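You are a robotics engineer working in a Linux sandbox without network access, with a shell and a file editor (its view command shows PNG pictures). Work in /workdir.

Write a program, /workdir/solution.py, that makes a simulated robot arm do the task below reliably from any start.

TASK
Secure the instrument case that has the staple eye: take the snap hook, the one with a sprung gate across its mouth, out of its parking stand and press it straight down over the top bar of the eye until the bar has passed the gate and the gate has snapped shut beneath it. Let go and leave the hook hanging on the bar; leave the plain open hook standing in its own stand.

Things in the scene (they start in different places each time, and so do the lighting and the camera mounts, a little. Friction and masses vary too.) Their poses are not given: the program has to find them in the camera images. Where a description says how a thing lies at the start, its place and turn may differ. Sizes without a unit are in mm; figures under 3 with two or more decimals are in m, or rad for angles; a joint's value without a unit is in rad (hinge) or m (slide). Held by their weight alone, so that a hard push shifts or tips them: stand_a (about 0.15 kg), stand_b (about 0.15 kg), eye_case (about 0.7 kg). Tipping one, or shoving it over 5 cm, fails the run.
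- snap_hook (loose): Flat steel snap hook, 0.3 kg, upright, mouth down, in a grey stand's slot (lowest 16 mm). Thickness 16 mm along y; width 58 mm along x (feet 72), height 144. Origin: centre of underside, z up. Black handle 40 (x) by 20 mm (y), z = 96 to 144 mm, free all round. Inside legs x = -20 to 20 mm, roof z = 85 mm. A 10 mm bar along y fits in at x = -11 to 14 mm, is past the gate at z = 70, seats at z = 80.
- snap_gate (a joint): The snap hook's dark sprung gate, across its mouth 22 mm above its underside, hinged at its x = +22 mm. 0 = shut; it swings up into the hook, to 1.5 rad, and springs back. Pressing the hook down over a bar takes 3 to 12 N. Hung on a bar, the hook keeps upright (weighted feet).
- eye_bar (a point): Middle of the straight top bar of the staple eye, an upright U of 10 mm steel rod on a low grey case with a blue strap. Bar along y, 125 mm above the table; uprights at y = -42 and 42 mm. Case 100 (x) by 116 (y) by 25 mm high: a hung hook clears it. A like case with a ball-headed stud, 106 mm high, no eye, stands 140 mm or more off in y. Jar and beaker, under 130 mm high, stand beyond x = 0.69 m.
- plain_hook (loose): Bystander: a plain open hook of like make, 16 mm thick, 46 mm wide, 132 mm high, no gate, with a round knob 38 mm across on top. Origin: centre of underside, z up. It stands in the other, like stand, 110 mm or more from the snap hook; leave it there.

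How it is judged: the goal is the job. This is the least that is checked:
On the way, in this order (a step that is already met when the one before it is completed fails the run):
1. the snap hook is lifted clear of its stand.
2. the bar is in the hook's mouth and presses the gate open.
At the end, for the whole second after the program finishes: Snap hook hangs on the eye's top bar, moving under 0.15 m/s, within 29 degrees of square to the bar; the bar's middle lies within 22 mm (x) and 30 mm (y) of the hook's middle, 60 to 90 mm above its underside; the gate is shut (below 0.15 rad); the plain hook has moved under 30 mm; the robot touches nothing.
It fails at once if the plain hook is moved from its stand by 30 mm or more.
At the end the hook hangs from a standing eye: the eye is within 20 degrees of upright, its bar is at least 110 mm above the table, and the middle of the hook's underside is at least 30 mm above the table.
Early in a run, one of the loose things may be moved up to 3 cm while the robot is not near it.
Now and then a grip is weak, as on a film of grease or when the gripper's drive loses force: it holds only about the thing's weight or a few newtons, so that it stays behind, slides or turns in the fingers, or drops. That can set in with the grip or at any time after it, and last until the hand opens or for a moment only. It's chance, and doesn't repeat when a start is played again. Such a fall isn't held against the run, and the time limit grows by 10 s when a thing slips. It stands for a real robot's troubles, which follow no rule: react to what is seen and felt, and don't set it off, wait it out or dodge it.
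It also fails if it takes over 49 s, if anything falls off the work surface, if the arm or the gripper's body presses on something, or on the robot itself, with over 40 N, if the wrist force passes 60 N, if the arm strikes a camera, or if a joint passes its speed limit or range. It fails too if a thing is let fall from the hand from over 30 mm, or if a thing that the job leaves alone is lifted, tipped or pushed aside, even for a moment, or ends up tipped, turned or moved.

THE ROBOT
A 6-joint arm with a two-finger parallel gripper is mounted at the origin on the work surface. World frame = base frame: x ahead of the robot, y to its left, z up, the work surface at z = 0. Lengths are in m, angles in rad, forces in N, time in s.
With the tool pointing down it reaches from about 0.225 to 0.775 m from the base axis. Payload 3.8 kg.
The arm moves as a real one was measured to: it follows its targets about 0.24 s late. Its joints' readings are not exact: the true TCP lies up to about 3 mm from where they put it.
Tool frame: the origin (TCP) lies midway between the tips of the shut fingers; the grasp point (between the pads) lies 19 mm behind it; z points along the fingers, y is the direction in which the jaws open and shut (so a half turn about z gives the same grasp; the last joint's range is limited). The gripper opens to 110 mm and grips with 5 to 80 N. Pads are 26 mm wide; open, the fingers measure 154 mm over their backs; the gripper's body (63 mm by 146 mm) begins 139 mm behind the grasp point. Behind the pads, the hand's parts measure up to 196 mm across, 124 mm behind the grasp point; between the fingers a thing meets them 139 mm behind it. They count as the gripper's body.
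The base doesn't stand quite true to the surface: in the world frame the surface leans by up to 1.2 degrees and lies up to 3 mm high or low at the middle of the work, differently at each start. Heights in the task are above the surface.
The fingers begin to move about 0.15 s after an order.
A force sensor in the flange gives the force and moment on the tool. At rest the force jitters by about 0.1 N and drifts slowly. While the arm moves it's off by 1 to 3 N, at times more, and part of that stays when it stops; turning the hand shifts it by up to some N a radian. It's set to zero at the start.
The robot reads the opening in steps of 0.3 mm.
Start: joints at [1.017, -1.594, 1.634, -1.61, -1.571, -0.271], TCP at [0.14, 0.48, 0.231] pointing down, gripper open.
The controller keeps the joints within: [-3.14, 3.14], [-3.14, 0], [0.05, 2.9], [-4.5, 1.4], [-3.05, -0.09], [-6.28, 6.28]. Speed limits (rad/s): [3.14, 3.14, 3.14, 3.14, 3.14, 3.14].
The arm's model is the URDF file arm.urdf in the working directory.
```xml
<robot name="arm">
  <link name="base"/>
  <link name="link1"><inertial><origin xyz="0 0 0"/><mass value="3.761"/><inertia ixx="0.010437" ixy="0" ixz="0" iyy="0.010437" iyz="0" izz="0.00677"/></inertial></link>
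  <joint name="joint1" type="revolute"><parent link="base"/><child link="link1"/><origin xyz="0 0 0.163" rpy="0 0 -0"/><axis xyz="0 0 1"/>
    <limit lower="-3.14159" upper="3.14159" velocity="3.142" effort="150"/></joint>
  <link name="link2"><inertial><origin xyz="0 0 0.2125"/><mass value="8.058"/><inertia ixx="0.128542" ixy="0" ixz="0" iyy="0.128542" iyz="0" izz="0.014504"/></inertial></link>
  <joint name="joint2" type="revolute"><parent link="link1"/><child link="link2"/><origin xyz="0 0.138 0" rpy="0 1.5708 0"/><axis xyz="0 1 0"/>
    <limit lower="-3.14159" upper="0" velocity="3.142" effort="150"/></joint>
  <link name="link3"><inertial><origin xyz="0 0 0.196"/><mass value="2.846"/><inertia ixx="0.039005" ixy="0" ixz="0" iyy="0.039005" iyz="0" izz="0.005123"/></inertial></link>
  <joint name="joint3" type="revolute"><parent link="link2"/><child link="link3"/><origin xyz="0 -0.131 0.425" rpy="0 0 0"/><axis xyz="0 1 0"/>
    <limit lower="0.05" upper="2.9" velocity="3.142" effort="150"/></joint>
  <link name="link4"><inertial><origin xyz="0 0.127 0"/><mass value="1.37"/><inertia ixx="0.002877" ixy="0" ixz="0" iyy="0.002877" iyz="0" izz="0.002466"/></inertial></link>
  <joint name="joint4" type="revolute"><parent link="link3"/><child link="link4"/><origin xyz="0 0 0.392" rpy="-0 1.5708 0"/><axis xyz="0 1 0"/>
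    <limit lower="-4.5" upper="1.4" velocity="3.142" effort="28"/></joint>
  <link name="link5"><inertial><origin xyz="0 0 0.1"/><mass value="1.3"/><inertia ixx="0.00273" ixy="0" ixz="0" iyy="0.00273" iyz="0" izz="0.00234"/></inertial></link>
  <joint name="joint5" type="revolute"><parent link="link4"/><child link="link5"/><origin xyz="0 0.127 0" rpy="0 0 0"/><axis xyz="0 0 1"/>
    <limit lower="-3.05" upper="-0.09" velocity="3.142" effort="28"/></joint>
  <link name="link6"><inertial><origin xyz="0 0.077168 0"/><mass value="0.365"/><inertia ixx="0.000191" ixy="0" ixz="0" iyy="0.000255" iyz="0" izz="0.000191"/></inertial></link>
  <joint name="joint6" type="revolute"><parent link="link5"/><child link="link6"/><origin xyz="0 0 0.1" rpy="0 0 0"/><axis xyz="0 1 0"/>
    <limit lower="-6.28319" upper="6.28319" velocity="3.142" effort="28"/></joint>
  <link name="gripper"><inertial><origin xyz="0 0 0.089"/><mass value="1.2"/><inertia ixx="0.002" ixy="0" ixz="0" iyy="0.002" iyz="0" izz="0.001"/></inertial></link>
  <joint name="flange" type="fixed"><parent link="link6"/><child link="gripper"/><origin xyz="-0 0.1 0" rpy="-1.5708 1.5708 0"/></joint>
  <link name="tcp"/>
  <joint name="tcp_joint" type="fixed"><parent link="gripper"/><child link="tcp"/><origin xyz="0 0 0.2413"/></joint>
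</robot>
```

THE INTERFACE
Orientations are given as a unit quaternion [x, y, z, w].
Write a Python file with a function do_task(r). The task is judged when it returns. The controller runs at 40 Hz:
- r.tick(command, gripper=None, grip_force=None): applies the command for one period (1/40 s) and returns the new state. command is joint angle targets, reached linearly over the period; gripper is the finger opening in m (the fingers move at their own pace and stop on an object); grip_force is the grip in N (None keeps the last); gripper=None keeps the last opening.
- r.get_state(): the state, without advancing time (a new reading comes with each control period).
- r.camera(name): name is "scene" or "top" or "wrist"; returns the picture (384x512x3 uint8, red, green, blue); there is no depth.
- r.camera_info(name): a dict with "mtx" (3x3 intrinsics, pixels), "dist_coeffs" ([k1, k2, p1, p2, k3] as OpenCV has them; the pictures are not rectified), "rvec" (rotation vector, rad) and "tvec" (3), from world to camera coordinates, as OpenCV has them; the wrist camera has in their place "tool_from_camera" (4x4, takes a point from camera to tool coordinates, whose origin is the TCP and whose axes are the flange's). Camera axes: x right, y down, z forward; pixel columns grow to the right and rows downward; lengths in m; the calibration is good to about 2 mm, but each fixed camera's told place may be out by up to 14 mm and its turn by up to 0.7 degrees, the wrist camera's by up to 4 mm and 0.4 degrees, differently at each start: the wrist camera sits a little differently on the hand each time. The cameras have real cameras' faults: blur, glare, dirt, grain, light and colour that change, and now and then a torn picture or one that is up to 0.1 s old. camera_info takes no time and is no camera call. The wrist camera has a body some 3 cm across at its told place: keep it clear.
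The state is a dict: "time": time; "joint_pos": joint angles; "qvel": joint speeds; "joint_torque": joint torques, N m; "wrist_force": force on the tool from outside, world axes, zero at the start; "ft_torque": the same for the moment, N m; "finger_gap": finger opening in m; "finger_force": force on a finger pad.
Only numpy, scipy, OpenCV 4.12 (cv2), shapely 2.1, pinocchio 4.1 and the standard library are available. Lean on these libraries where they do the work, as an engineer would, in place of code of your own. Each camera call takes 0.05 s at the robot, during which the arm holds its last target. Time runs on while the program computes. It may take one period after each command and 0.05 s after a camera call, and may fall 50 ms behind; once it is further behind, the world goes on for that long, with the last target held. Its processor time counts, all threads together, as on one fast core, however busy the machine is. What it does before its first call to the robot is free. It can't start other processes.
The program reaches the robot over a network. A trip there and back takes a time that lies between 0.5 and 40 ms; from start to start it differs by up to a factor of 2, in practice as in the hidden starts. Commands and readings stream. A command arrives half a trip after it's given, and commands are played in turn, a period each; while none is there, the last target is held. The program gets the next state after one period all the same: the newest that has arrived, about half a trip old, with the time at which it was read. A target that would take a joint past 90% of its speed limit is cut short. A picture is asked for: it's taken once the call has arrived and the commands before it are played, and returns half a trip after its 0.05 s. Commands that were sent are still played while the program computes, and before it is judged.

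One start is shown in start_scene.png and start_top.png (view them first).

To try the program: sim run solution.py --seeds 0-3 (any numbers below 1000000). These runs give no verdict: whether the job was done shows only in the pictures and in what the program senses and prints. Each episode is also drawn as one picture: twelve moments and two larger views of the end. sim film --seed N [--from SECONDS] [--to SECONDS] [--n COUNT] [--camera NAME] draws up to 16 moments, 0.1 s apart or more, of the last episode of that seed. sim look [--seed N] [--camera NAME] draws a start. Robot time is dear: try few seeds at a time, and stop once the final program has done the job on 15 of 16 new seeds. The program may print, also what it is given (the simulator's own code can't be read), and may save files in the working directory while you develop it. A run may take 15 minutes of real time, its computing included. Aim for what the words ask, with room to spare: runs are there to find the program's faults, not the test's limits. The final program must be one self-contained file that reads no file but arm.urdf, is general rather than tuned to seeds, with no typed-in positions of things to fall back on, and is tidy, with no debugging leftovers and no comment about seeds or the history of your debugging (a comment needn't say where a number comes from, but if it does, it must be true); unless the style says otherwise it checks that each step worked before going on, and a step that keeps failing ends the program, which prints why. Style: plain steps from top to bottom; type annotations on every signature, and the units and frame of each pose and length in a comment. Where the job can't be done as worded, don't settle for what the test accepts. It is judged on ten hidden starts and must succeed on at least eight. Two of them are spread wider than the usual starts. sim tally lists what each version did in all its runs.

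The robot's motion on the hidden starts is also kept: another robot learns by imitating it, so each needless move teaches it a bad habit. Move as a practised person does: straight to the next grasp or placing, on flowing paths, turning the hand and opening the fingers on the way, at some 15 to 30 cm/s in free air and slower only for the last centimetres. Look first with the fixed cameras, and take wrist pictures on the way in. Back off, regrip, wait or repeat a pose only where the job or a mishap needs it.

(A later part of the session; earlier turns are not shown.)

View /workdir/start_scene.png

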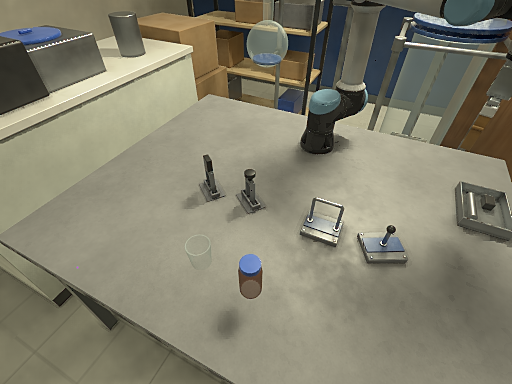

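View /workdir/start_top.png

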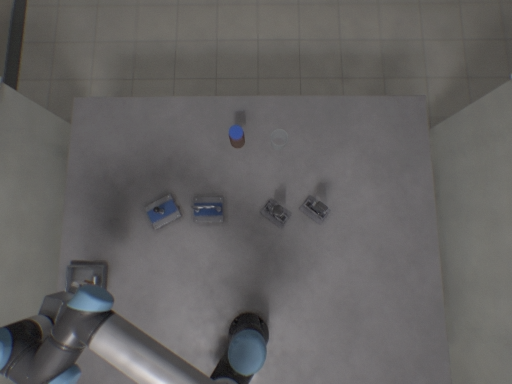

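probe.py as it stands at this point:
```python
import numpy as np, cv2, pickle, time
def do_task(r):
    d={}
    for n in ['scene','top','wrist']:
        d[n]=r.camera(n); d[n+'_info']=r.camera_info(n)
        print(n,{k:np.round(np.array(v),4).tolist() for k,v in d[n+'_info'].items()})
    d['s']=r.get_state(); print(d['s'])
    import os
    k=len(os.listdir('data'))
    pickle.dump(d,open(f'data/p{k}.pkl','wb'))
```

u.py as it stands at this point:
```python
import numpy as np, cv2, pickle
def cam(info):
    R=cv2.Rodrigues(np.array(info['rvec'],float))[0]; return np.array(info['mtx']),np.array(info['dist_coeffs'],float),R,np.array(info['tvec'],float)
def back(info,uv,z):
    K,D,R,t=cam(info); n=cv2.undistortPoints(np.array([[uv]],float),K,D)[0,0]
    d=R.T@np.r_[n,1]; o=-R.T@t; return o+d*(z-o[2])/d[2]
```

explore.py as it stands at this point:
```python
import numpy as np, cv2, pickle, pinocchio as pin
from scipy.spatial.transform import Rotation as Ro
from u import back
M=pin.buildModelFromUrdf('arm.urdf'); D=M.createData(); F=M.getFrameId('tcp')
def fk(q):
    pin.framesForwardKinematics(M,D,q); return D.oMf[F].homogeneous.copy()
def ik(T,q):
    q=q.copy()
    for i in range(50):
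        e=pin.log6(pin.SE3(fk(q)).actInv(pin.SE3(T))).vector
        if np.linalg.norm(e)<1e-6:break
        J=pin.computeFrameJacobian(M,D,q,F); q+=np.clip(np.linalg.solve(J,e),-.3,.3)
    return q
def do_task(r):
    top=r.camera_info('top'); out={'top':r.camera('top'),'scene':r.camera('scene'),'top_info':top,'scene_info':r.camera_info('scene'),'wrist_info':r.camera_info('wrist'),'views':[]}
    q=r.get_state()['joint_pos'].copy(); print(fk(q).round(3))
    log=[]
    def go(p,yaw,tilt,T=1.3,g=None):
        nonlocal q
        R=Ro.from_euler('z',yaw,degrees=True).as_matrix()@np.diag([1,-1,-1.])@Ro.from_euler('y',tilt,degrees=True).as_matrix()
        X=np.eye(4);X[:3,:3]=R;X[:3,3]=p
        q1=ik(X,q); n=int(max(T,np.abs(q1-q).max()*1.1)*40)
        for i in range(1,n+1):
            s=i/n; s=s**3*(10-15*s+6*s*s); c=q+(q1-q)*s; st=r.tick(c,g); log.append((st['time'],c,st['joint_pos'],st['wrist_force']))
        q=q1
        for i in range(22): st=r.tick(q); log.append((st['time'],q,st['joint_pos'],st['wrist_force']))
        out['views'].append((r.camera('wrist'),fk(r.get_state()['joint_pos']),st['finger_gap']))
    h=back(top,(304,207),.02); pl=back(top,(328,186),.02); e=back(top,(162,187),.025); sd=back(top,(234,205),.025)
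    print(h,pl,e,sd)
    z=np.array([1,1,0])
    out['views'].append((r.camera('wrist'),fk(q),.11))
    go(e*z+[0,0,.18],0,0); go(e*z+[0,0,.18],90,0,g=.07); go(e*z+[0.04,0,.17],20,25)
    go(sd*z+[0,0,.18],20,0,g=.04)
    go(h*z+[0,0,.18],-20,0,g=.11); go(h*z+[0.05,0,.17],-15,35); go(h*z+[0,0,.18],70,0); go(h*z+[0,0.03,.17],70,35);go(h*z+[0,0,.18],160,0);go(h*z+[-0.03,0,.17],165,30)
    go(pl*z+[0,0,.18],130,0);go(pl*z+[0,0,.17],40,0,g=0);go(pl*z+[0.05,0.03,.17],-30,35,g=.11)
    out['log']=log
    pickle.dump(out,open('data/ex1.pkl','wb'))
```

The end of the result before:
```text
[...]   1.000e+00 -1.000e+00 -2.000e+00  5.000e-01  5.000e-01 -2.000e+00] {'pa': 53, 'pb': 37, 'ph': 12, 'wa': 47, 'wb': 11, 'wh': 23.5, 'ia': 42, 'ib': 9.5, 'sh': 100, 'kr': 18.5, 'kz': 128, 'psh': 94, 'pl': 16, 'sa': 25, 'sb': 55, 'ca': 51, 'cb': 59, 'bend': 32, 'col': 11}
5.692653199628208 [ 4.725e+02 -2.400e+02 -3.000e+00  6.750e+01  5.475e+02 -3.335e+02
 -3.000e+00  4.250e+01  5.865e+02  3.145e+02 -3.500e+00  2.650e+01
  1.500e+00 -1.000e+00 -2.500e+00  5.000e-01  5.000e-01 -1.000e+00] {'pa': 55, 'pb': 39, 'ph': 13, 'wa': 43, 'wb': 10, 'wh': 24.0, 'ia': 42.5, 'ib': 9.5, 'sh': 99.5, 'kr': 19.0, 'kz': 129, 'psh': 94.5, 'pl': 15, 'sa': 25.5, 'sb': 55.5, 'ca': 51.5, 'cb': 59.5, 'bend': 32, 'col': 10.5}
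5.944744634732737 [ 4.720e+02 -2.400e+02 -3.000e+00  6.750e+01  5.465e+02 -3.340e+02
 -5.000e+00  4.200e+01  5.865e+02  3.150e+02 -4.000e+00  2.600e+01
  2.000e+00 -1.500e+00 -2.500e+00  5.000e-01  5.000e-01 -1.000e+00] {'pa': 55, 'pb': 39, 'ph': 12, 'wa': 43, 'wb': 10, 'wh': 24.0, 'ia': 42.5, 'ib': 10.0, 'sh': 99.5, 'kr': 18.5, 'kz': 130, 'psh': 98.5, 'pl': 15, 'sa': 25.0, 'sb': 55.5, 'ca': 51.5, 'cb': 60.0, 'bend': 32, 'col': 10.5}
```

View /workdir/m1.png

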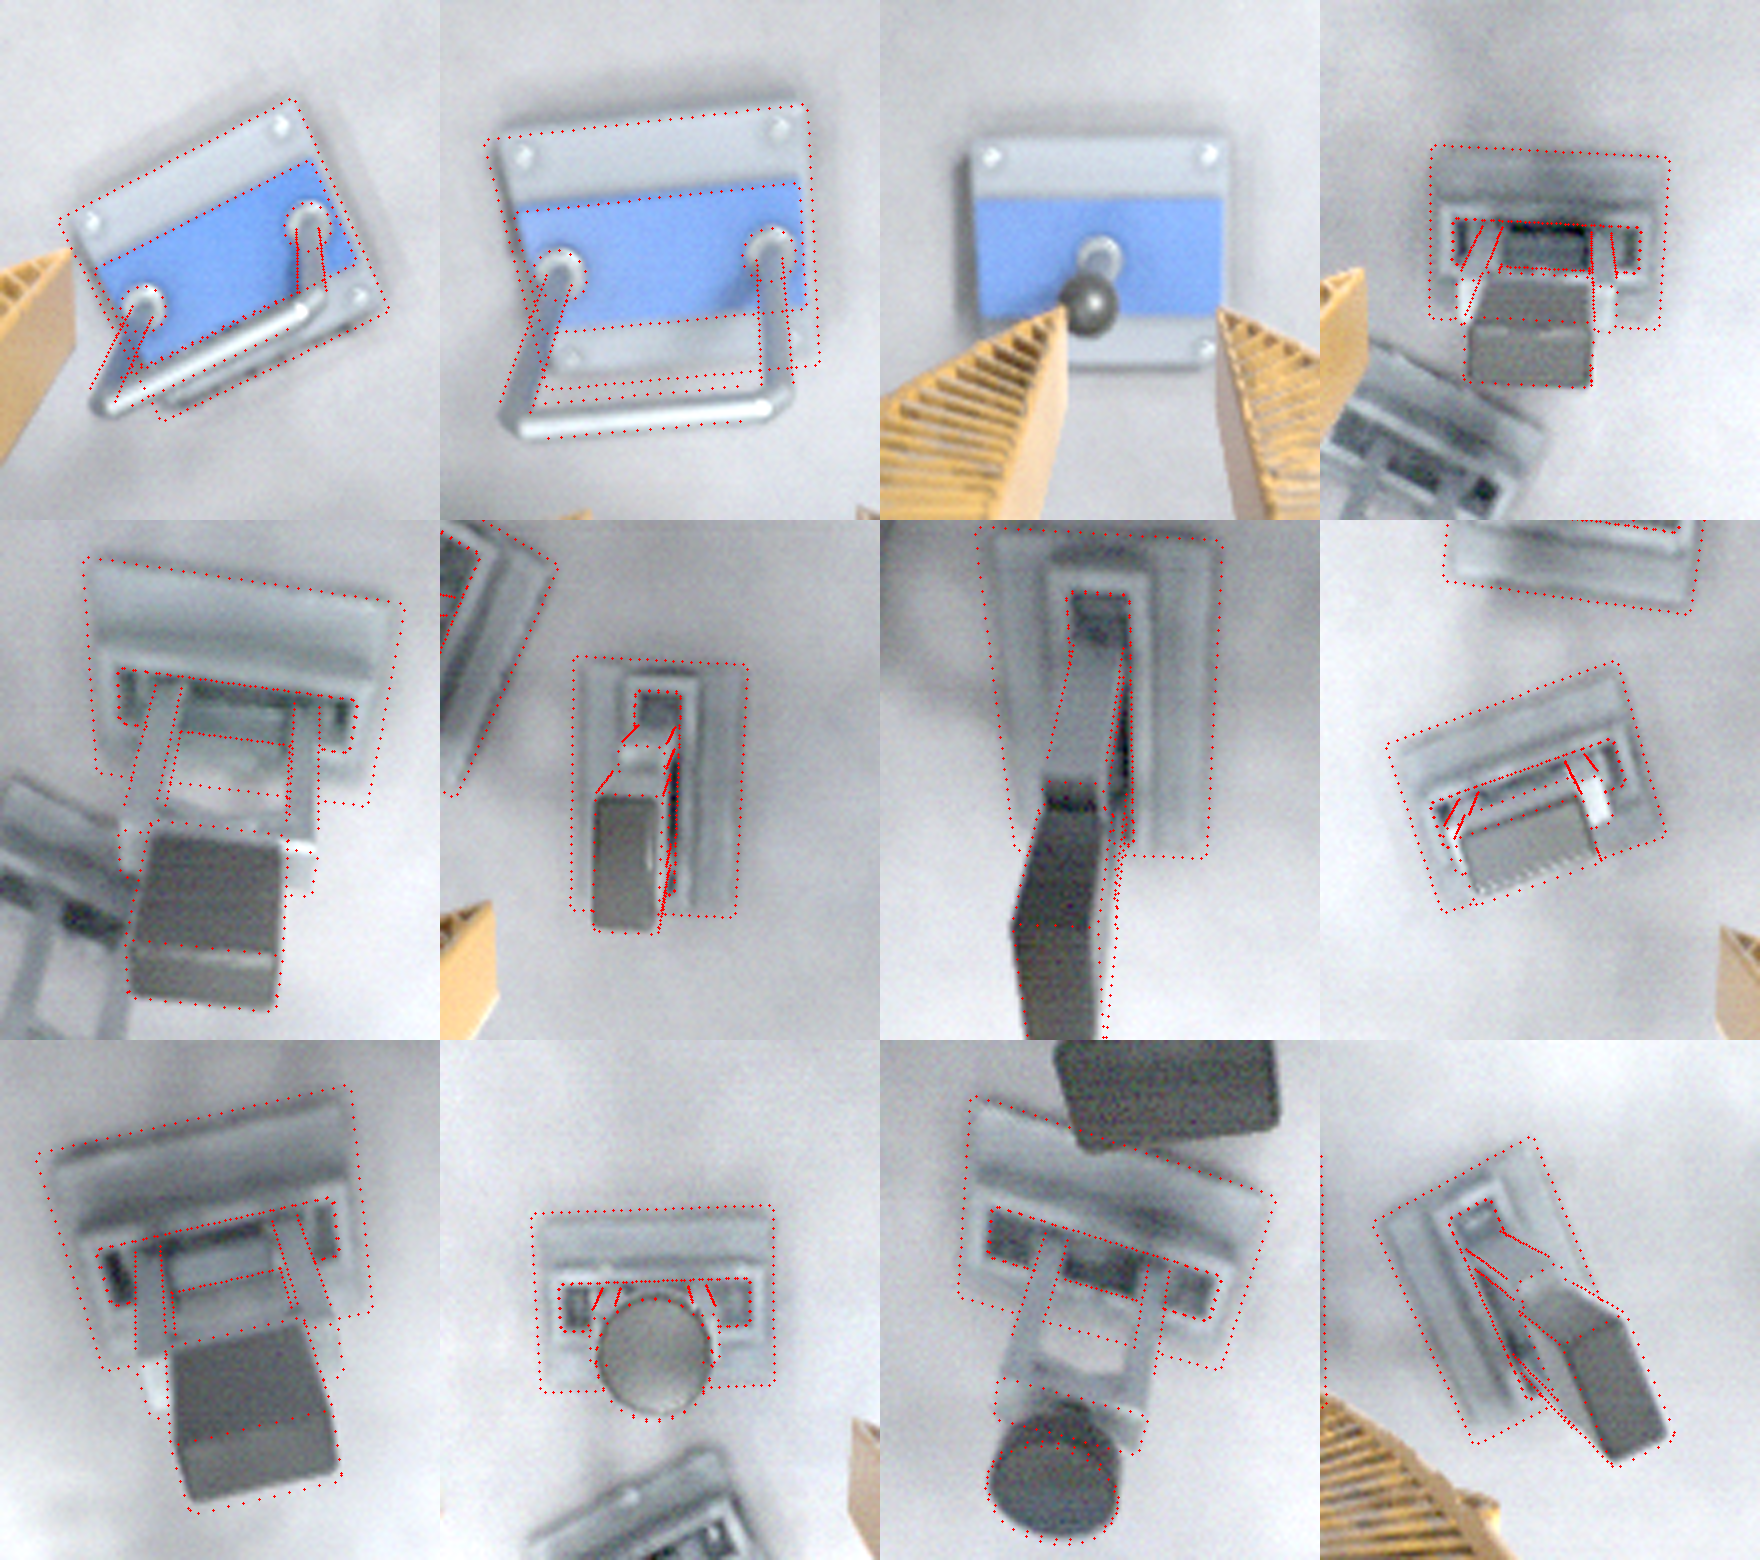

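```bash
cd /workdir; cat > probe.py <<'E'
import numpy as np, pickle, zlib
def do_task(r):
    d={}
    for n in ['top','scene','wrist']:
        d[n]=r.camera(n); d[n+'_info']=r.camera_info(n)
    d['s']=r.get_state()
    k=zlib.crc32(np.array(d['top_info']['tvec']).tobytes()); print('key',k)
    pickle.dump(d,open(f'data/k{k}.pkl','wb'))
E
sim run probe.py --seeds 0-19 > o.txt; awk '/^seed/{s=$2+0} /key/{print "mv data/k"$2".pkl data/s"s".pkl"}' o.txt | sh; ls data | grep -v look | tr '\n' ' '
python -c "
from u import *
a=[]
for s in range(20):
    d=pickle.load(open(f'data/s{s}.pkl','rb')); w=d['wrist'][180:260,150:350,::-1]; a.append(cv2.resize(w,None,fx=2,fy=2))
    if s<3: print(np.array(d['wrist_info']['tool_from_camera']).round(4))
cv2.imwrite('m1.png',np.vstack([np.hstack(a[i:i+4]) for i in range(0,20,4)]))"
```

View /workdir/m1.png

```text
ex1.pkl p0.pkl p1.pkl s0.pkl s1.pkl s10.pkl s11.pkl s12.pkl s13.pkl s14.pkl s15.pkl s16.pkl s17.pkl s18.pkl s19.pkl s2.pkl s3.pkl s4.pkl s5.pkl s6.pkl s7.pkl s8.pkl s9.pkl [[ 1.000e-04  9.764e-01  2.159e-01 -7.090e-02]
 [-1.000e+00 -1.000e-04  9.000e-04 -1.400e-03]
 [ 9.000e-04 -2.159e-01  9.764e-01 -2.203e-01]
 [ 0.000e+00  0.000e+00  0.000e+00  1.000e+00]]
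[[ 1.000e-04  9.764e-01  2.159e-01 -7.090e-02]
 [-1.000e+00 -1.000e-04  9.000e-04 -1.400e-03]
 [ 9.000e-04 -2.159e-01  9.764e-01 -2.203e-01]
 [ 0.000e+00  0.000e+00  0.000e+00  1.000e+00]]
[[ 1.000e-04  9.764e-01  2.159e-01 -7.090e-02]
 [-1.000e+00 -1.000e-04  9.000e-04 -1.400e-03]
 [ 9.000e-04 -2.159e-01  9.764e-01 -2.203e-01]
 [ 0.000e+00  0.000e+00  0.000e+00  1.000e+00]]
```

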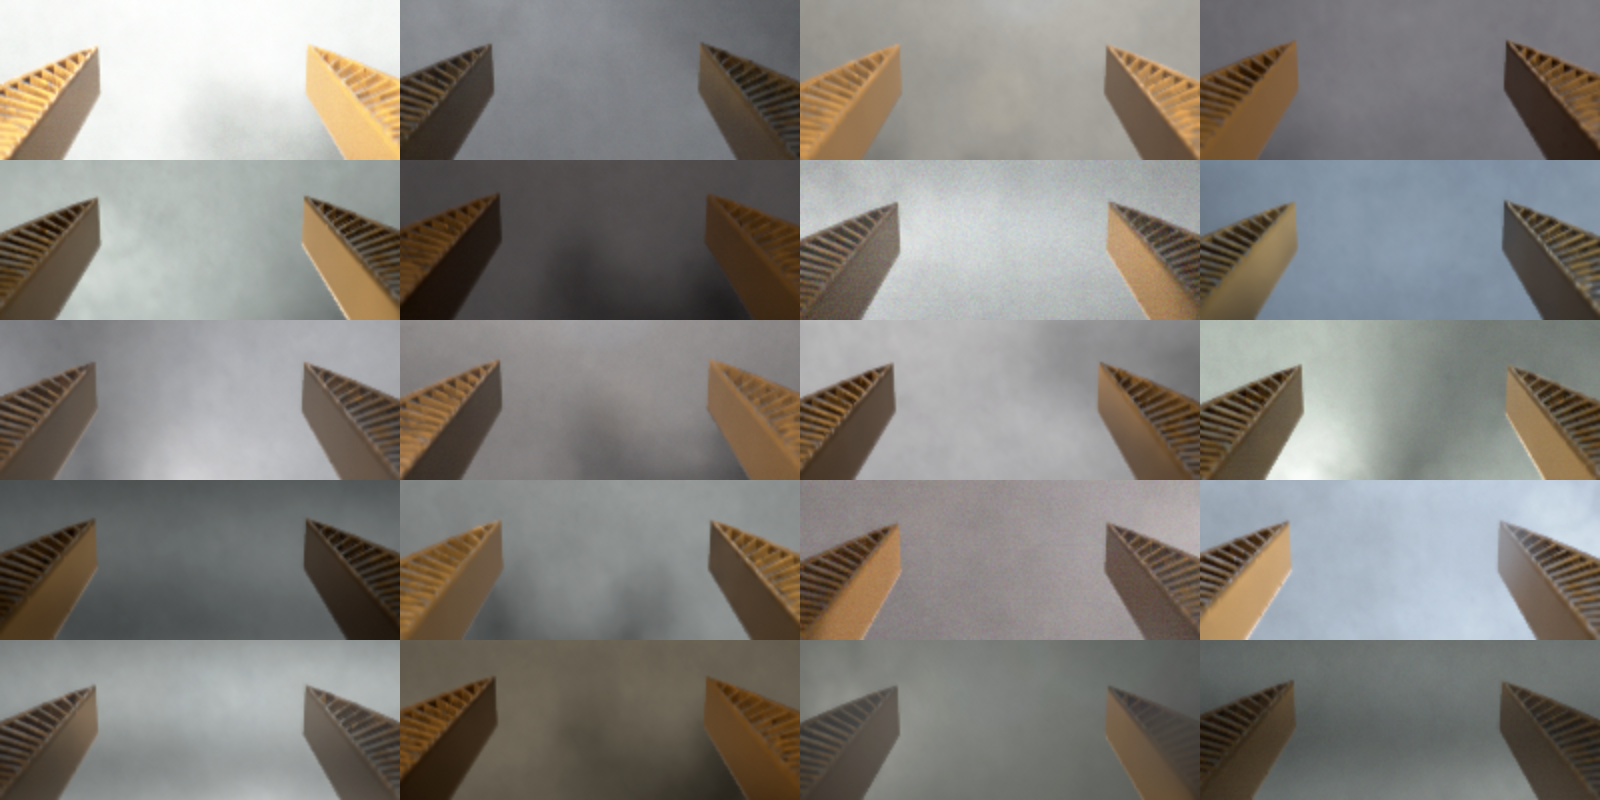

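```bash
cd /workdir; cat > p_vision.py <<'E'
"""Hang the snap hook on the staple eye.

Things are found by matching the edges of their 3-D shapes to the pictures: roughly with the
fixed cameras, then finely with the wrist camera on the way in. The jaws close across the
handle's 40 mm width, which centres the hook in the direction in which the bar must enter it.

Units: m, rad, s and N unless marked. A pose is a 4x4 matrix that takes points from a thing's
own frame to the world frame, unless its comment names another frame.
"""
from __future__ import annotations

import itertools
from dataclasses import dataclass, replace
from typing import Any, Callable, Sequence

import cv2
import numpy as np
import pinocchio as pin
from numpy.lib.stride_tricks import sliding_window_view
from scipy.spatial.transform import Rotation

cv2.setNumThreads(1)
Array = np.ndarray

# ------------------------------------------------------------------------------------ poses


def make_pose(position: Sequence[float], rotvec: Sequence[float] = (0, 0, 0)) -> Array:
    """Pose from a position (m) and a rotation vector (rad), both in the parent frame."""
    pose = np.eye(4)
    pose[:3, :3] = Rotation.from_rotvec(rotvec).as_matrix()
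    pose[:3, 3] = position
    return pose


def nudged(pose: Array, steps: Array) -> Array:
    """The pose moved by each row of steps: shift (m), then turn (rad) about its own origin,
    both along the parent frame's axes."""
    poses = np.tile(pose, (len(steps), 1, 1))
    poses[:, :3, :3] = Rotation.from_rotvec(steps[:, 3:]).as_matrix() @ pose[:3, :3]
    poses[:, :3, 3] += steps[:, :3]
    return poses


def turned(pose: Array, angles: Array) -> Array:
    """The pose turned about the parent frame's z axis by each of the angles (rad)."""
    return nudged(pose, np.outer(angles, [0, 0, 0, 0, 0, 1]))


def transform(pose: Array, points: Array) -> Array:
    """Points (m, own frame) in the pose's parent frame."""
    return points @ pose[:3, :3].T + pose[:3, 3]


# ----------------------------------------------------------------------------------- shapes
# Shapes are drawn in mm, each in its own frame. An edge sample is a row of
# (point, direction, radius); with a radius it stands for one side of a round rod's outline.


@dataclass
class Shape:
    edges: Array  # (n, 7) edge samples, m, own frame
    solids: Array  # (m, 2, 3) low and high corners of the boxes that hide edges, m, own frame


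def make_shape(edges: list[Array], solids: list[Array]) -> Shape:
    """Shape in m from parts in mm."""
    scale = np.array([1e-3] * 3 + [1] * 3 + [1e-3])
    return Shape((np.vstack(edges) * scale).astype(np.float32),
                 (np.reshape(solids, (-1, 2, 3)) * 1e-3).astype(np.float32))


def line(*corners: Sequence[float], radius: float = 0.0) -> Array:
    """Samples, 5 mm apart, along a chain of edges or rods (mm)."""
    rows = []
    for a, b in itertools.pairwise(np.array(corners, float)):
        length = np.linalg.norm(b - a)
        count = max(1, round(length / 5))
        for share, side in itertools.product((np.arange(count) + 0.5) / count, {radius, -radius}):
            rows.append([*(a + share * (b - a)), *((b - a) / length), side])
    return np.array(rows)


def rectangle(x: float, y: float, z: float) -> Array:
    """Level rectangle with half sides x and y at height z (mm)."""
    return line((-x, -y, z), (x, -y, z), (x, y, z), (-x, y, z), (-x, -y, z))


def corner_posts(x: float, y: float, low: float, high: float) -> Array:
    """The four upright edges of a box with half sides x and y (mm)."""
    return np.vstack([line((a, b, low), (a, b, high)) for a in (-x, x) for b in (-y, y)])


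def ring(radius: float, z: float, y: float = 0.0) -> Array:
    """Level circle about the point (0, y, z) (mm)."""
    angles = np.linspace(0, 2 * np.pi, round(1.3 * radius), endpoint=False)
    return np.array([[radius * c, y + radius * s, z, -s, c, 0, 0]
                     for c, s in zip(np.cos(angles), np.sin(angles))])


def ball(radius: float, z: float) -> Array:
    """Outline of a ball about the point (0, 0, z) (mm)."""
    return ring(radius, z) * [0, 0, 1, 1, 1, 1, 0] + [0, 0, 0, 0, 0, 0, radius]


def block(x: float, y: float, low: float, high: float, centre_x: float = 0.0) -> Array:
    """Corners of a box with half sides x and y (mm)."""
    return np.array([[centre_x - x, -y, low], [centre_x + x, y, high]])


# Hooks: origin at the centre of the underside. The stand's floor is 6 mm above the table.
STAND_EDGES = [rectangle(53, 37, 0), rectangle(42, 10, 16), rectangle(48, 16, 16)]
STAND_SOLIDS = [block(48, 16, -6, 16)]
HANDLE_EDGES = [rectangle(20, 10, 144), corner_posts(20, 10, 96, 144), rectangle(20, 10, 96)]
FRAME_EDGES = [rectangle(29, 8, 96), corner_posts(29, 8, 16, 96), corner_posts(20, 8, 16, 85)]
SNAP_SOLIDS = [block(20, 10, 96, 144), block(29, 8, 85, 96),
               block(4.5, 8, 0, 85, 24.5), block(4.5, 8, 0, 85, -24.5)]
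PARKED_SNAP = make_shape(STAND_EDGES + 2 * HANDLE_EDGES + FRAME_EDGES, STAND_SOLIDS + SNAP_SOLIDS)
PARKED_PLAIN = make_shape(
    STAND_EDGES + 2 * [ring(19, 132), ring(19, 118)]
    + [rectangle(23, 8, 94), corner_posts(23, 8, 16, 94), corner_posts(15, 8, 16, 82),
       line((0, 0, 94), (0, 0, 118), radius=7)],
    STAND_SOLIDS + [block(15, 15, 118, 132), block(23, 8, 82, 94),
                    block(4, 8, 0, 82, 19), block(4, 8, 0, 82, -19)])

# Cases: origin on the table below the middle.
CASE_EDGES = [rectangle(50, 58, 25), rectangle(25, 55, 26)]
EYE_CASE = make_shape(
    CASE_EDGES + [ring(10, 29, 42), ring(10, 29, -42),
                  line((0, -42, 30), (0, -42, 117), (0, -34, 125), (0, 34, 125), (0, 42, 117),
                       (0, 42, 30), radius=5)],
    [block(50, 58, 0, 25)])
STUD_CASE = make_shape(
    CASE_EDGES + [ring(10, 29), line((0, 0, 30), (0, 0, 82), radius=6)] + 2 * [ball(13, 93)],
    [block(50, 58, 0, 25)])


def finger_corners(gap: float, side: int) -> Array:
    """Corners of one wedge-shaped finger (mm, tool frame) at an opening of gap (m):
    tip, inner root and outer root, on the camera's side and then on the far side."""
    y = side * gap * 500
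    return np.array([[x, y + side * out, z] for x in (-12, 12) for out, z in ((0, 0), (0, -100), (33, -100))])


def fingertips(gap: float) -> Shape:
    """The edges that the wrist camera sees of the fingers' outer halves (tool frame)."""
    edges = []
    for side in (-1, 1):
        tip, inner, outer, far_tip, far_inner, _ = finger_corners(gap, side)
        edges += [line((tip + outer) / 2, tip, far_tip, (far_tip + far_inner) / 2),
                  line(tip, far_tip), line(tip, (tip + inner) / 2)]
    return make_shape(edges, [])


# ----------------------------------------------------------------------------------- vision


@dataclass
class View:
    matrix: Array  # 3x3 intrinsics, pixels
    camera: Array  # the camera's pose
    field: Array  # per pixel: edge strength (0 to 1) times (cos, sin) of twice the edge's heading


@dataclass
class Match:
    pose: Array  # in the frame that the view's camera pose is given in
    score: float  # mean agreement of the shape's edges with the picture's, at most 1


def edge_field(picture: Array) -> Array:
    """Edges of brightness and of blue against red, whichever side is the darker."""
    smooth = cv2.GaussianBlur(picture.astype(np.float32), (5, 5), 0.7)
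    channels = cv2.log(cv2.transform(smooth, np.array([[.3, .5, .2, 12], [1, 0, 0, 12], [0, 0, 1, 12]])))
    brightness, red, blue = cv2.split(channels)
    cos2 = sin2 = 0
    for layer in (brightness, cv2.GaussianBlur(0.5 * (blue - red), (5, 5), 1.0)):
        across, down = cv2.Sobel(layer, -1, 1, 0, scale=1 / 8), cv2.Sobel(layer, -1, 0, 1, scale=1 / 8)
        cos2, sin2 = cos2 + down * down - across * across, sin2 - 2 * across * down
    slope = cv2.sqrt(cv2.magnitude(cos2, sin2)) + 1e-5
    half_strength = 0.03 + 2 * float(np.median(slope[::8, ::8]))  # rises with the grain
    gain = 1 / (slope * (slope + half_strength))
    return cv2.merge([cos2 * gain, sin2 * gain])


def fixed_view(picture: Array, info: dict[str, Any]) -> View:
    """View of a fixed camera, rectified."""
    matrix = np.array(info["mtx"], float)
    picture = cv2.undistort(picture, matrix, np.array(info["dist_coeffs"], float))
    return View(matrix, np.linalg.inv(make_pose(np.ravel(info["tvec"]), np.ravel(info["rvec"]))),
                edge_field(picture))


def project(view: View, poses: Array, points: Array) -> Array:
    """Pixels (poses, points, 2) of points (m, own frame) for each of the poses."""
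    lens = (view.matrix @ (np.linalg.inv(view.camera) @ poses)[:, :3]).astype(np.float32)
    image = points.astype(np.float32) @ lens[:, :, :3].transpose(0, 2, 1) + lens[:, None, :, 3]
    return image[..., :2] / np.maximum(image[..., 2:], 1e-3)


def point_at_height(view: View, pixel: Array, height: float) -> Array:
    """The point (m, world) at the given height (m) that is seen at a pixel."""
    ray = view.camera[:3, :3] @ np.linalg.solve(view.matrix, [*pixel, 1])
    return view.camera[:3, 3] + ray * (height - view.camera[2, 3]) / ray[2]


def outline(shape: Shape, view: View, poses: Array) -> tuple[Array, Array]:
    """For each pose: the edge samples' places (m, own frame), and weights whose product with the
    edge field there is the score. Hidden samples weigh nothing."""
    eye = (np.linalg.inv(poses) @ view.camera)[:, None, :3, 3].astype(np.float32)
    centre, direction, radius = shape.edges[:, :3], shape.edges[:, 3:6], shape.edges[:, 6:]
    sideways = np.cross(direction, eye - centre)
    points = centre + radius * sideways / (np.linalg.norm(sideways, axis=2, keepdims=True) + 1e-9)
    per_ray = np.ascontiguousarray(np.moveaxis(1 / (eye - points + 1e-9), 2, 0))
    start = np.ascontiguousarray(np.moveaxis(points, 2, 0))
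    seen = np.ones(points.shape[:2], bool)
    for low, high in shape.solids[..., None, None]:
        a, b = (low + 5e-4 - start) * per_ray, (high - 5e-4 - start) * per_ray
        seen &= np.minimum(a, b).max(0).clip(0) > np.maximum(a, b).min(0)
    run = project(view, poses, points + 1e-3 * direction) - project(view, poses, points)
    length = np.hypot(run[..., 0], run[..., 1]) + 1e-6
    weights = np.stack([run[..., 0] ** 2 - run[..., 1] ** 2, 2 * run[..., 0] * run[..., 1]], 2)
    return points, weights * (seen / length / (length * seen).sum(1, keepdims=True))[..., None]


def search(shape: Shape, view: View, poses: Array, reach: int) -> list[Match]:
    """For each pose, the best level shift within reach (pixels)."""
    points, weights = outline(shape, view, poses)
    size, pad = 2 * reach + 1, 2 * reach + 1
    pixels = np.rint(project(view, poses, points)).astype(int) + pad - reach
    field = cv2.copyMakeBorder(view.field, pad, pad, pad, pad, cv2.BORDER_CONSTANT)
    windows = sliding_window_view(field.reshape(len(field), -1), (size, 2 * size))[:, ::2]
    pixels = pixels.clip(0, np.array(windows.shape[1::-1]) - 1)
    middles = transform_each(poses, shape.edges[:, :3].mean(0))
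    matches = []
    for pose, middle, pixel, weight in zip(poses, middles, pixels, weights):
        seen = weight.any(1)
        sums = weight[seen].T @ windows[pixel[seen, 1], pixel[seen, 0]].reshape(seen.sum(), -1)
        scores = cv2.GaussianBlur((sums[0, ::2] + sums[1, 1::2]).reshape(size, size), (3, 3), 0.6)
        _, score, _, best = cv2.minMaxLoc(scores)
        seen_at = project(view, np.eye(4)[None], middle[None])[0, 0] + best - reach
        moved = pose.copy()
        moved[:3, 3] += point_at_height(view, seen_at, middle[2]) - middle
        matches.append(Match(moved, score))
    return matches


def transform_each(poses: Array, point: Array) -> Array:
    """One point (m, own frame) in the parent frame of each of the poses."""
    return poses[:, :3, :3] @ point + poses[:, :3, 3]


def refine(shape: Shape, views: Sequence[View], pose: Array, axes: Array) -> Match:
    """Climb to the best match in all the views. Each row of axes is a first step, as in nudged."""
    steps = np.array(list(itertools.product((0, -1, 1), repeat=len(axes)))) @ axes
    for scale in (1.0, 0.5, 0.25):
        outlines = [outline(shape, view, pose[None]) for view in views]
        for _ in range(4):
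            poses = nudged(pose, scale * steps)
            scores = np.zeros(len(poses))
            for view, (points, weights) in zip(views, outlines):
                seen = weights[0].any(1)
                found = cv2.remap(view.field, project(view, poses, points[0, seen]), None, cv2.INTER_LINEAR)
                scores += found.reshape(len(poses), -1) @ weights[0, seen].ravel() / len(views)
            pose = poses[scores.argmax()]
            if scores.argmax() == 0:
                break
    return Match(pose, float(scores.max()))


def best_of(matches: Sequence[Match]) -> Match:
    return max(matches, key=lambda match: match.score)


ALL_AXES = np.diag([0.002, 0.002, 0.003, 0.04, 0.04, 0.04])  # m and rad, parent frame
LEVEL_AXES = ALL_AXES[[0, 1, 5]]
UPRIGHT_AXES = ALL_AXES[[0, 1, 2, 5]]
HALF_TURN = np.radians(np.arange(0, 180, 12))
STAND_FLOOR = 0.006  # m above the table


def busy_spots(top: View, count: int) -> list[Array]:
    """The points (m, world) within the arm's reach where the top view shows the most edges."""
    busy = cv2.GaussianBlur(cv2.magnitude(*cv2.split(top.field)) ** 2, (0, 0), 6)
    rows, columns = np.nonzero(busy == cv2.dilate(busy, np.ones((15, 15), np.uint8)))
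    order = np.argsort(-busy[rows, columns])
    spots = [point_at_height(top, pixel, 0.04) for pixel in zip(columns[order], rows[order])]
    return [p for p in spots if p[0] > 0.2 and 0.25 < np.hypot(p[0], p[1]) < 0.8][:count]


def survey(top: View, scene: View) -> dict[str, Match]:
    """Find the two hooks and the two cases in the fixed views, each at a different spot."""
    things = {"snap": (PARKED_SNAP, STAND_FLOOR), "plain": (PARKED_PLAIN, STAND_FLOOR),
              "eye": (EYE_CASE, 0.0), "stud": (STUD_CASE, 0.0)}
    spots = busy_spots(top, 8)
    options = []
    for shape, height in things.values():
        above = [search(shape, top, turned(make_pose([*spot[:2], height]), HALF_TURN), 7) for spot in spots]
        found = []
        for matches in sorted(above, key=lambda matches: -best_of(matches).score)[:4]:
            likely = sorted(matches, key=lambda match: -match.score)[:4]
            aside = search(shape, scene, np.array([match.pose for match in likely]), 12)
            pair = max(zip(likely, aside), key=lambda pair: pair[0].score + pair[1].score)
            a, b = (refine(shape, [view], match.pose, LEVEL_AXES) for view, match in zip((top, scene), pair))
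            a.pose[:3, 3] = (a.pose[:3, 3] + b.pose[:3, 3]) / 2
            found.append(Match(a.pose, (a.score + b.score) / 2))
        options.append(found)

    def merit(choice: Sequence[Match]) -> float:
        clashes = sum(np.linalg.norm(a.pose[:2, 3] - b.pose[:2, 3]) < 0.06
                      for a, b in itertools.combinations(choice, 2))
        return sum(match.score for match in choice) - clashes

    survey.options = options
    return dict(zip(things, max(itertools.product(*options), key=merit)))
E
cat > t1.py <<'E'
import os; os.environ['OPENBLAS_NUM_THREADS']='1'
from p_vision import *
import pickle,time,sys
def draw(im,view,shape,pose,k,off,col):
    p,w=outline(shape,view,pose[None]);u=project(view,pose[None],p)[0][w[0].any(1)]
    for x in u: cv2.circle(im,tuple(((x-off+.5)*k).astype(int).tolist()),0,col,-1)
if __name__=='__main__':
  A=[]
  for s in range(20):
    d=pickle.load(open(f'data/s{s}.pkl','rb'));t=time.process_time()
    top=fixed_view(d['top'],d['top_info']);sc=fixed_view(d['scene'],d['scene_info']);f=survey(top,sc);t=time.process_time()-t
    o=''
    for (k,m),op in zip(f.items(),survey.options):
        other=max([x.score for x in op if np.linalg.norm(x.pose[:2,3]-m.pose[:2,3])>.06]+[0])
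        o+=f" {k} {m.pose[0,3]:.2f},{m.pose[1,3]:+.2f},{np.degrees(np.arctan2(m.pose[1,0],m.pose[0,0])):3.0f} {m.score:.2f}/{other:.2f} |"
    v=View(np.array(d['wrist_info']['mtx']),np.array(d['wrist_info']['tool_from_camera']),edge_field(d['wrist']))
    sh=fingertips(d['s']['finger_gap']);m=search(sh,v,np.eye(4)[None],8)[0];m=refine(sh,[v],m.pose,ALL_AXES[:3])
    print(s,f'{t:.2f}',o,(m.pose[:3,3]*1e3).round(1),round(m.score,2))
    im=cv2.resize(d['scene'][110:320,110:450,::-1],None,fx=1.4,fy=1.4)
    for k,c in zip(f,[(0,0,255),(0,255,0),(0,255,255),(255,0,255)]):
        u=project(sc,f[k].pose[None],np.zeros((1,3)))[0,0];cv2.putText(im,k,tuple(((u-[120,95])*1.4).astype(int).tolist()),0,.5,c)
    A.append(im)
    if s==4:
        w=cv2.resize(d['wrist'][...,::-1],None,fx=3,fy=3);draw(w,v,sh,m.pose,3,0,(0,255,0))
        for sd in(-1,1):
            for x in project(v,m.pose[None],finger_corners(.1105,sd)/1000)[0]: cv2.circle(w,tuple((x*3).astype(int).tolist()),3,(0,0,255),-1)
        cv2.imwrite('m2.png',w[500:1000])
  cv2.imwrite('m1.png',np.vstack([np.hstack(A[i:i+4]) for i in range(0,20,4)]))
E
python t1.py
```

View /workdir/m1.png

View /workdir/m2.png

```text
0 0.89  snap 0.61,-0.24, 34 0.41/0.24 | plain 0.51,-0.11, 69 0.34/0.30 | eye 0.18,+0.61, 87 0.20/0.26 | stud 0.44,+0.31, 33 0.38/0.29 | [ 0.5 -2.   0. ] 0.55
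1 0.95  snap 0.48,-0.23, 71 0.32/0.23 | plain 0.55,-0.32,155 0.21/0.22 | eye 0.56,+0.33, 24 0.46/0.28 | stud 0.49,+0.05, 19 0.43/0.34 | [ 0.   2.  -0.8] 0.62
2 0.86  snap 0.51,-0.24, 41 0.35/0.27 | plain 0.53,-0.09, 28 0.36/0.29 | eye 0.77,-0.07, -9 0.14/0.33 | stud 0.54,+0.07, -5 0.50/0.26 | [ 1.4 -1.   2.3] 0.54
3 0.89  snap 0.51,-0.20, 67 0.38/0.25 | plain 0.46,-0.37, 40 0.36/0.34 | eye 0.57,+0.15,  2 0.41/0.29 | stud 0.56,+0.30, 46 0.39/0.32 | [-1.4 -0.5  1.5] 0.6
4 0.90  snap 0.54,-0.39, 36 0.42/0.29 | plain 0.51,-0.11, 33 0.40/0.32 | eye 0.62,+0.24, 22 0.45/0.34 | stud 0.57,+0.04, 27 0.46/0.35 | [-2.4 -1.   3. ] 0.64
5 0.85  snap 0.40,-0.22, 38 0.41/0.19 | plain 0.53,-0.28, 32 0.39/0.28 | eye 0.49,+0.17, 22 0.40/0.28 | stud 0.46,+0.36, 22 0.42/0.30 | [-4.3 -2.   2.3] 0.6
6 0.86  snap 0.61,-0.37, 34 0.41/0.25 | plain 0.61,-0.14, 58 0.43/0.31 | eye 0.55,+0.18, 21 0.42/0.26 | stud 0.48,+0.01, 30 0.37/0.29 | [-1.5 -2.  -0.8] 0.55
7 0.87  snap 0.39,-0.16, 46 0.42/0.22 | plain 0.53,-0.28, 73 0.38/0.31 | eye 0.51,+0.18, 20 0.38/0.28 | stud 0.45,+0.34,  1 0.48/0.34 | [-1. -0.  3.] 0.59
8 0.83  snap 0.54,-0.21, 54 0.35/0.23 | plain 0.70,-0.10, 51 0.34/0.28 | eye 0.64,+0.15, 30 0.45/0.25 | stud 0.44,+0.28, -1 0.44/0.35 | [-1.   0.5  0.8] 0.59
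9 0.81  snap 0.45,-0.16, 49 0.38/0.22 | plain 0.54,-0.32, 74 0.32/0.29 | eye 0.57,+0.40, 14 0.38/0.31 | stud 0.52,+0.07, 36 0.45/0.29 | [-1.9 -2.9  0. ] 0.56
10 0.83  snap 0.60,-0.26, 54 0.43/0.21 | plain 0.52,-0.18, 54 0.39/0.31 | eye 0.51,+0.22,  6 0.41/0.31 | stud 0.58,+0.06, 16 0.45/0.29 | [0.5 2.  1.5] 0.63
11 0.79  snap 0.38,-0.23, 21 0.39/0.29 | plain 0.49,-0.11, 43 0.40/0.29 | eye 0.35,+0.23, 34 0.41/0.27 | stud 0.48,+0.07, -2 0.43/0.30 | [ 1.5 -2.5  4.5] 0.58
12 0.74  snap 0.45,-0.22, 39 0.34/0.21 | plain 0.51,-0.33, 28 0.35/0.25 | eye 0.66,+0.14, 20 0.43/0.30 | stud 0.59,+0.33,  3 0.45/0.35 | [-2.9 -0.  -0.8] 0.59
13 0.78  snap 0.41,-0.20, 49 0.40/0.25 | plain 0.56,-0.32, 30 0.39/0.28 | eye 0.50,+0.11,  9 0.41/0.26 | stud 0.18,+0.61, 99 0.22/0.26 | [-1.  -2.9 -0.8] 0.58
14 0.82  snap 0.60,-0.06, 62 0.36/0.23 | plain 0.56,-0.31, 86 0.38/0.30 | eye 0.45,+0.05, 15 0.44/0.20 | stud 0.57,+0.31,  7 0.36/0.31 | [-0.  -1.5  1.5] 0.56
15 0.78  snap 0.47,-0.40, 11 0.37/0.26 | plain 0.48,-0.12, 43 0.36/0.34 | eye 0.55,+0.29, 11 0.38/0.31 | stud 0.44,+0.11, 23 0.46/0.33 | [-1.9  2.9 -0. ] 0.57
16 0.68  snap 0.62,-0.04, 65 0.35/0.21 | plain 0.56,-0.31, 74 0.33/0.31 | eye 0.44,-0.01, 34 0.44/0.24 | stud 0.50,+0.32,170 0.41/0.29 | [1.  0.  1.5] 0.55
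17 0.71  snap 0.50,-0.31, 46 0.45/0.29 | plain 0.47,-0.11, 60 0.40/0.31 | eye 0.55,+0.09,  5 0.44/0.32 | stud 0.53,+0.28, 19 0.46/0.33 | [-3.3 -0.5  0.8] 0.6
18 0.68  snap 0.50,-0.06, 13 0.40/0.31 | plain 0.48,-0.33, 34 0.35/0.28 | eye 0.41,+0.25,  3 0.46/0.35 | stud 0.55,+0.12, 22 0.45/0.31 | [ 1.  -1.  -1.5] 0.52
19 0.70  snap 0.57,-0.12, 18 0.40/0.29 | plain 0.47,-0.32, 62 0.41/0.32 | eye 0.53,+0.33,  3 0.40/0.31 | stud 0.50,+0.07, 24 0.44/0.29 | [-1.   1.5  0. ] 0.57
```

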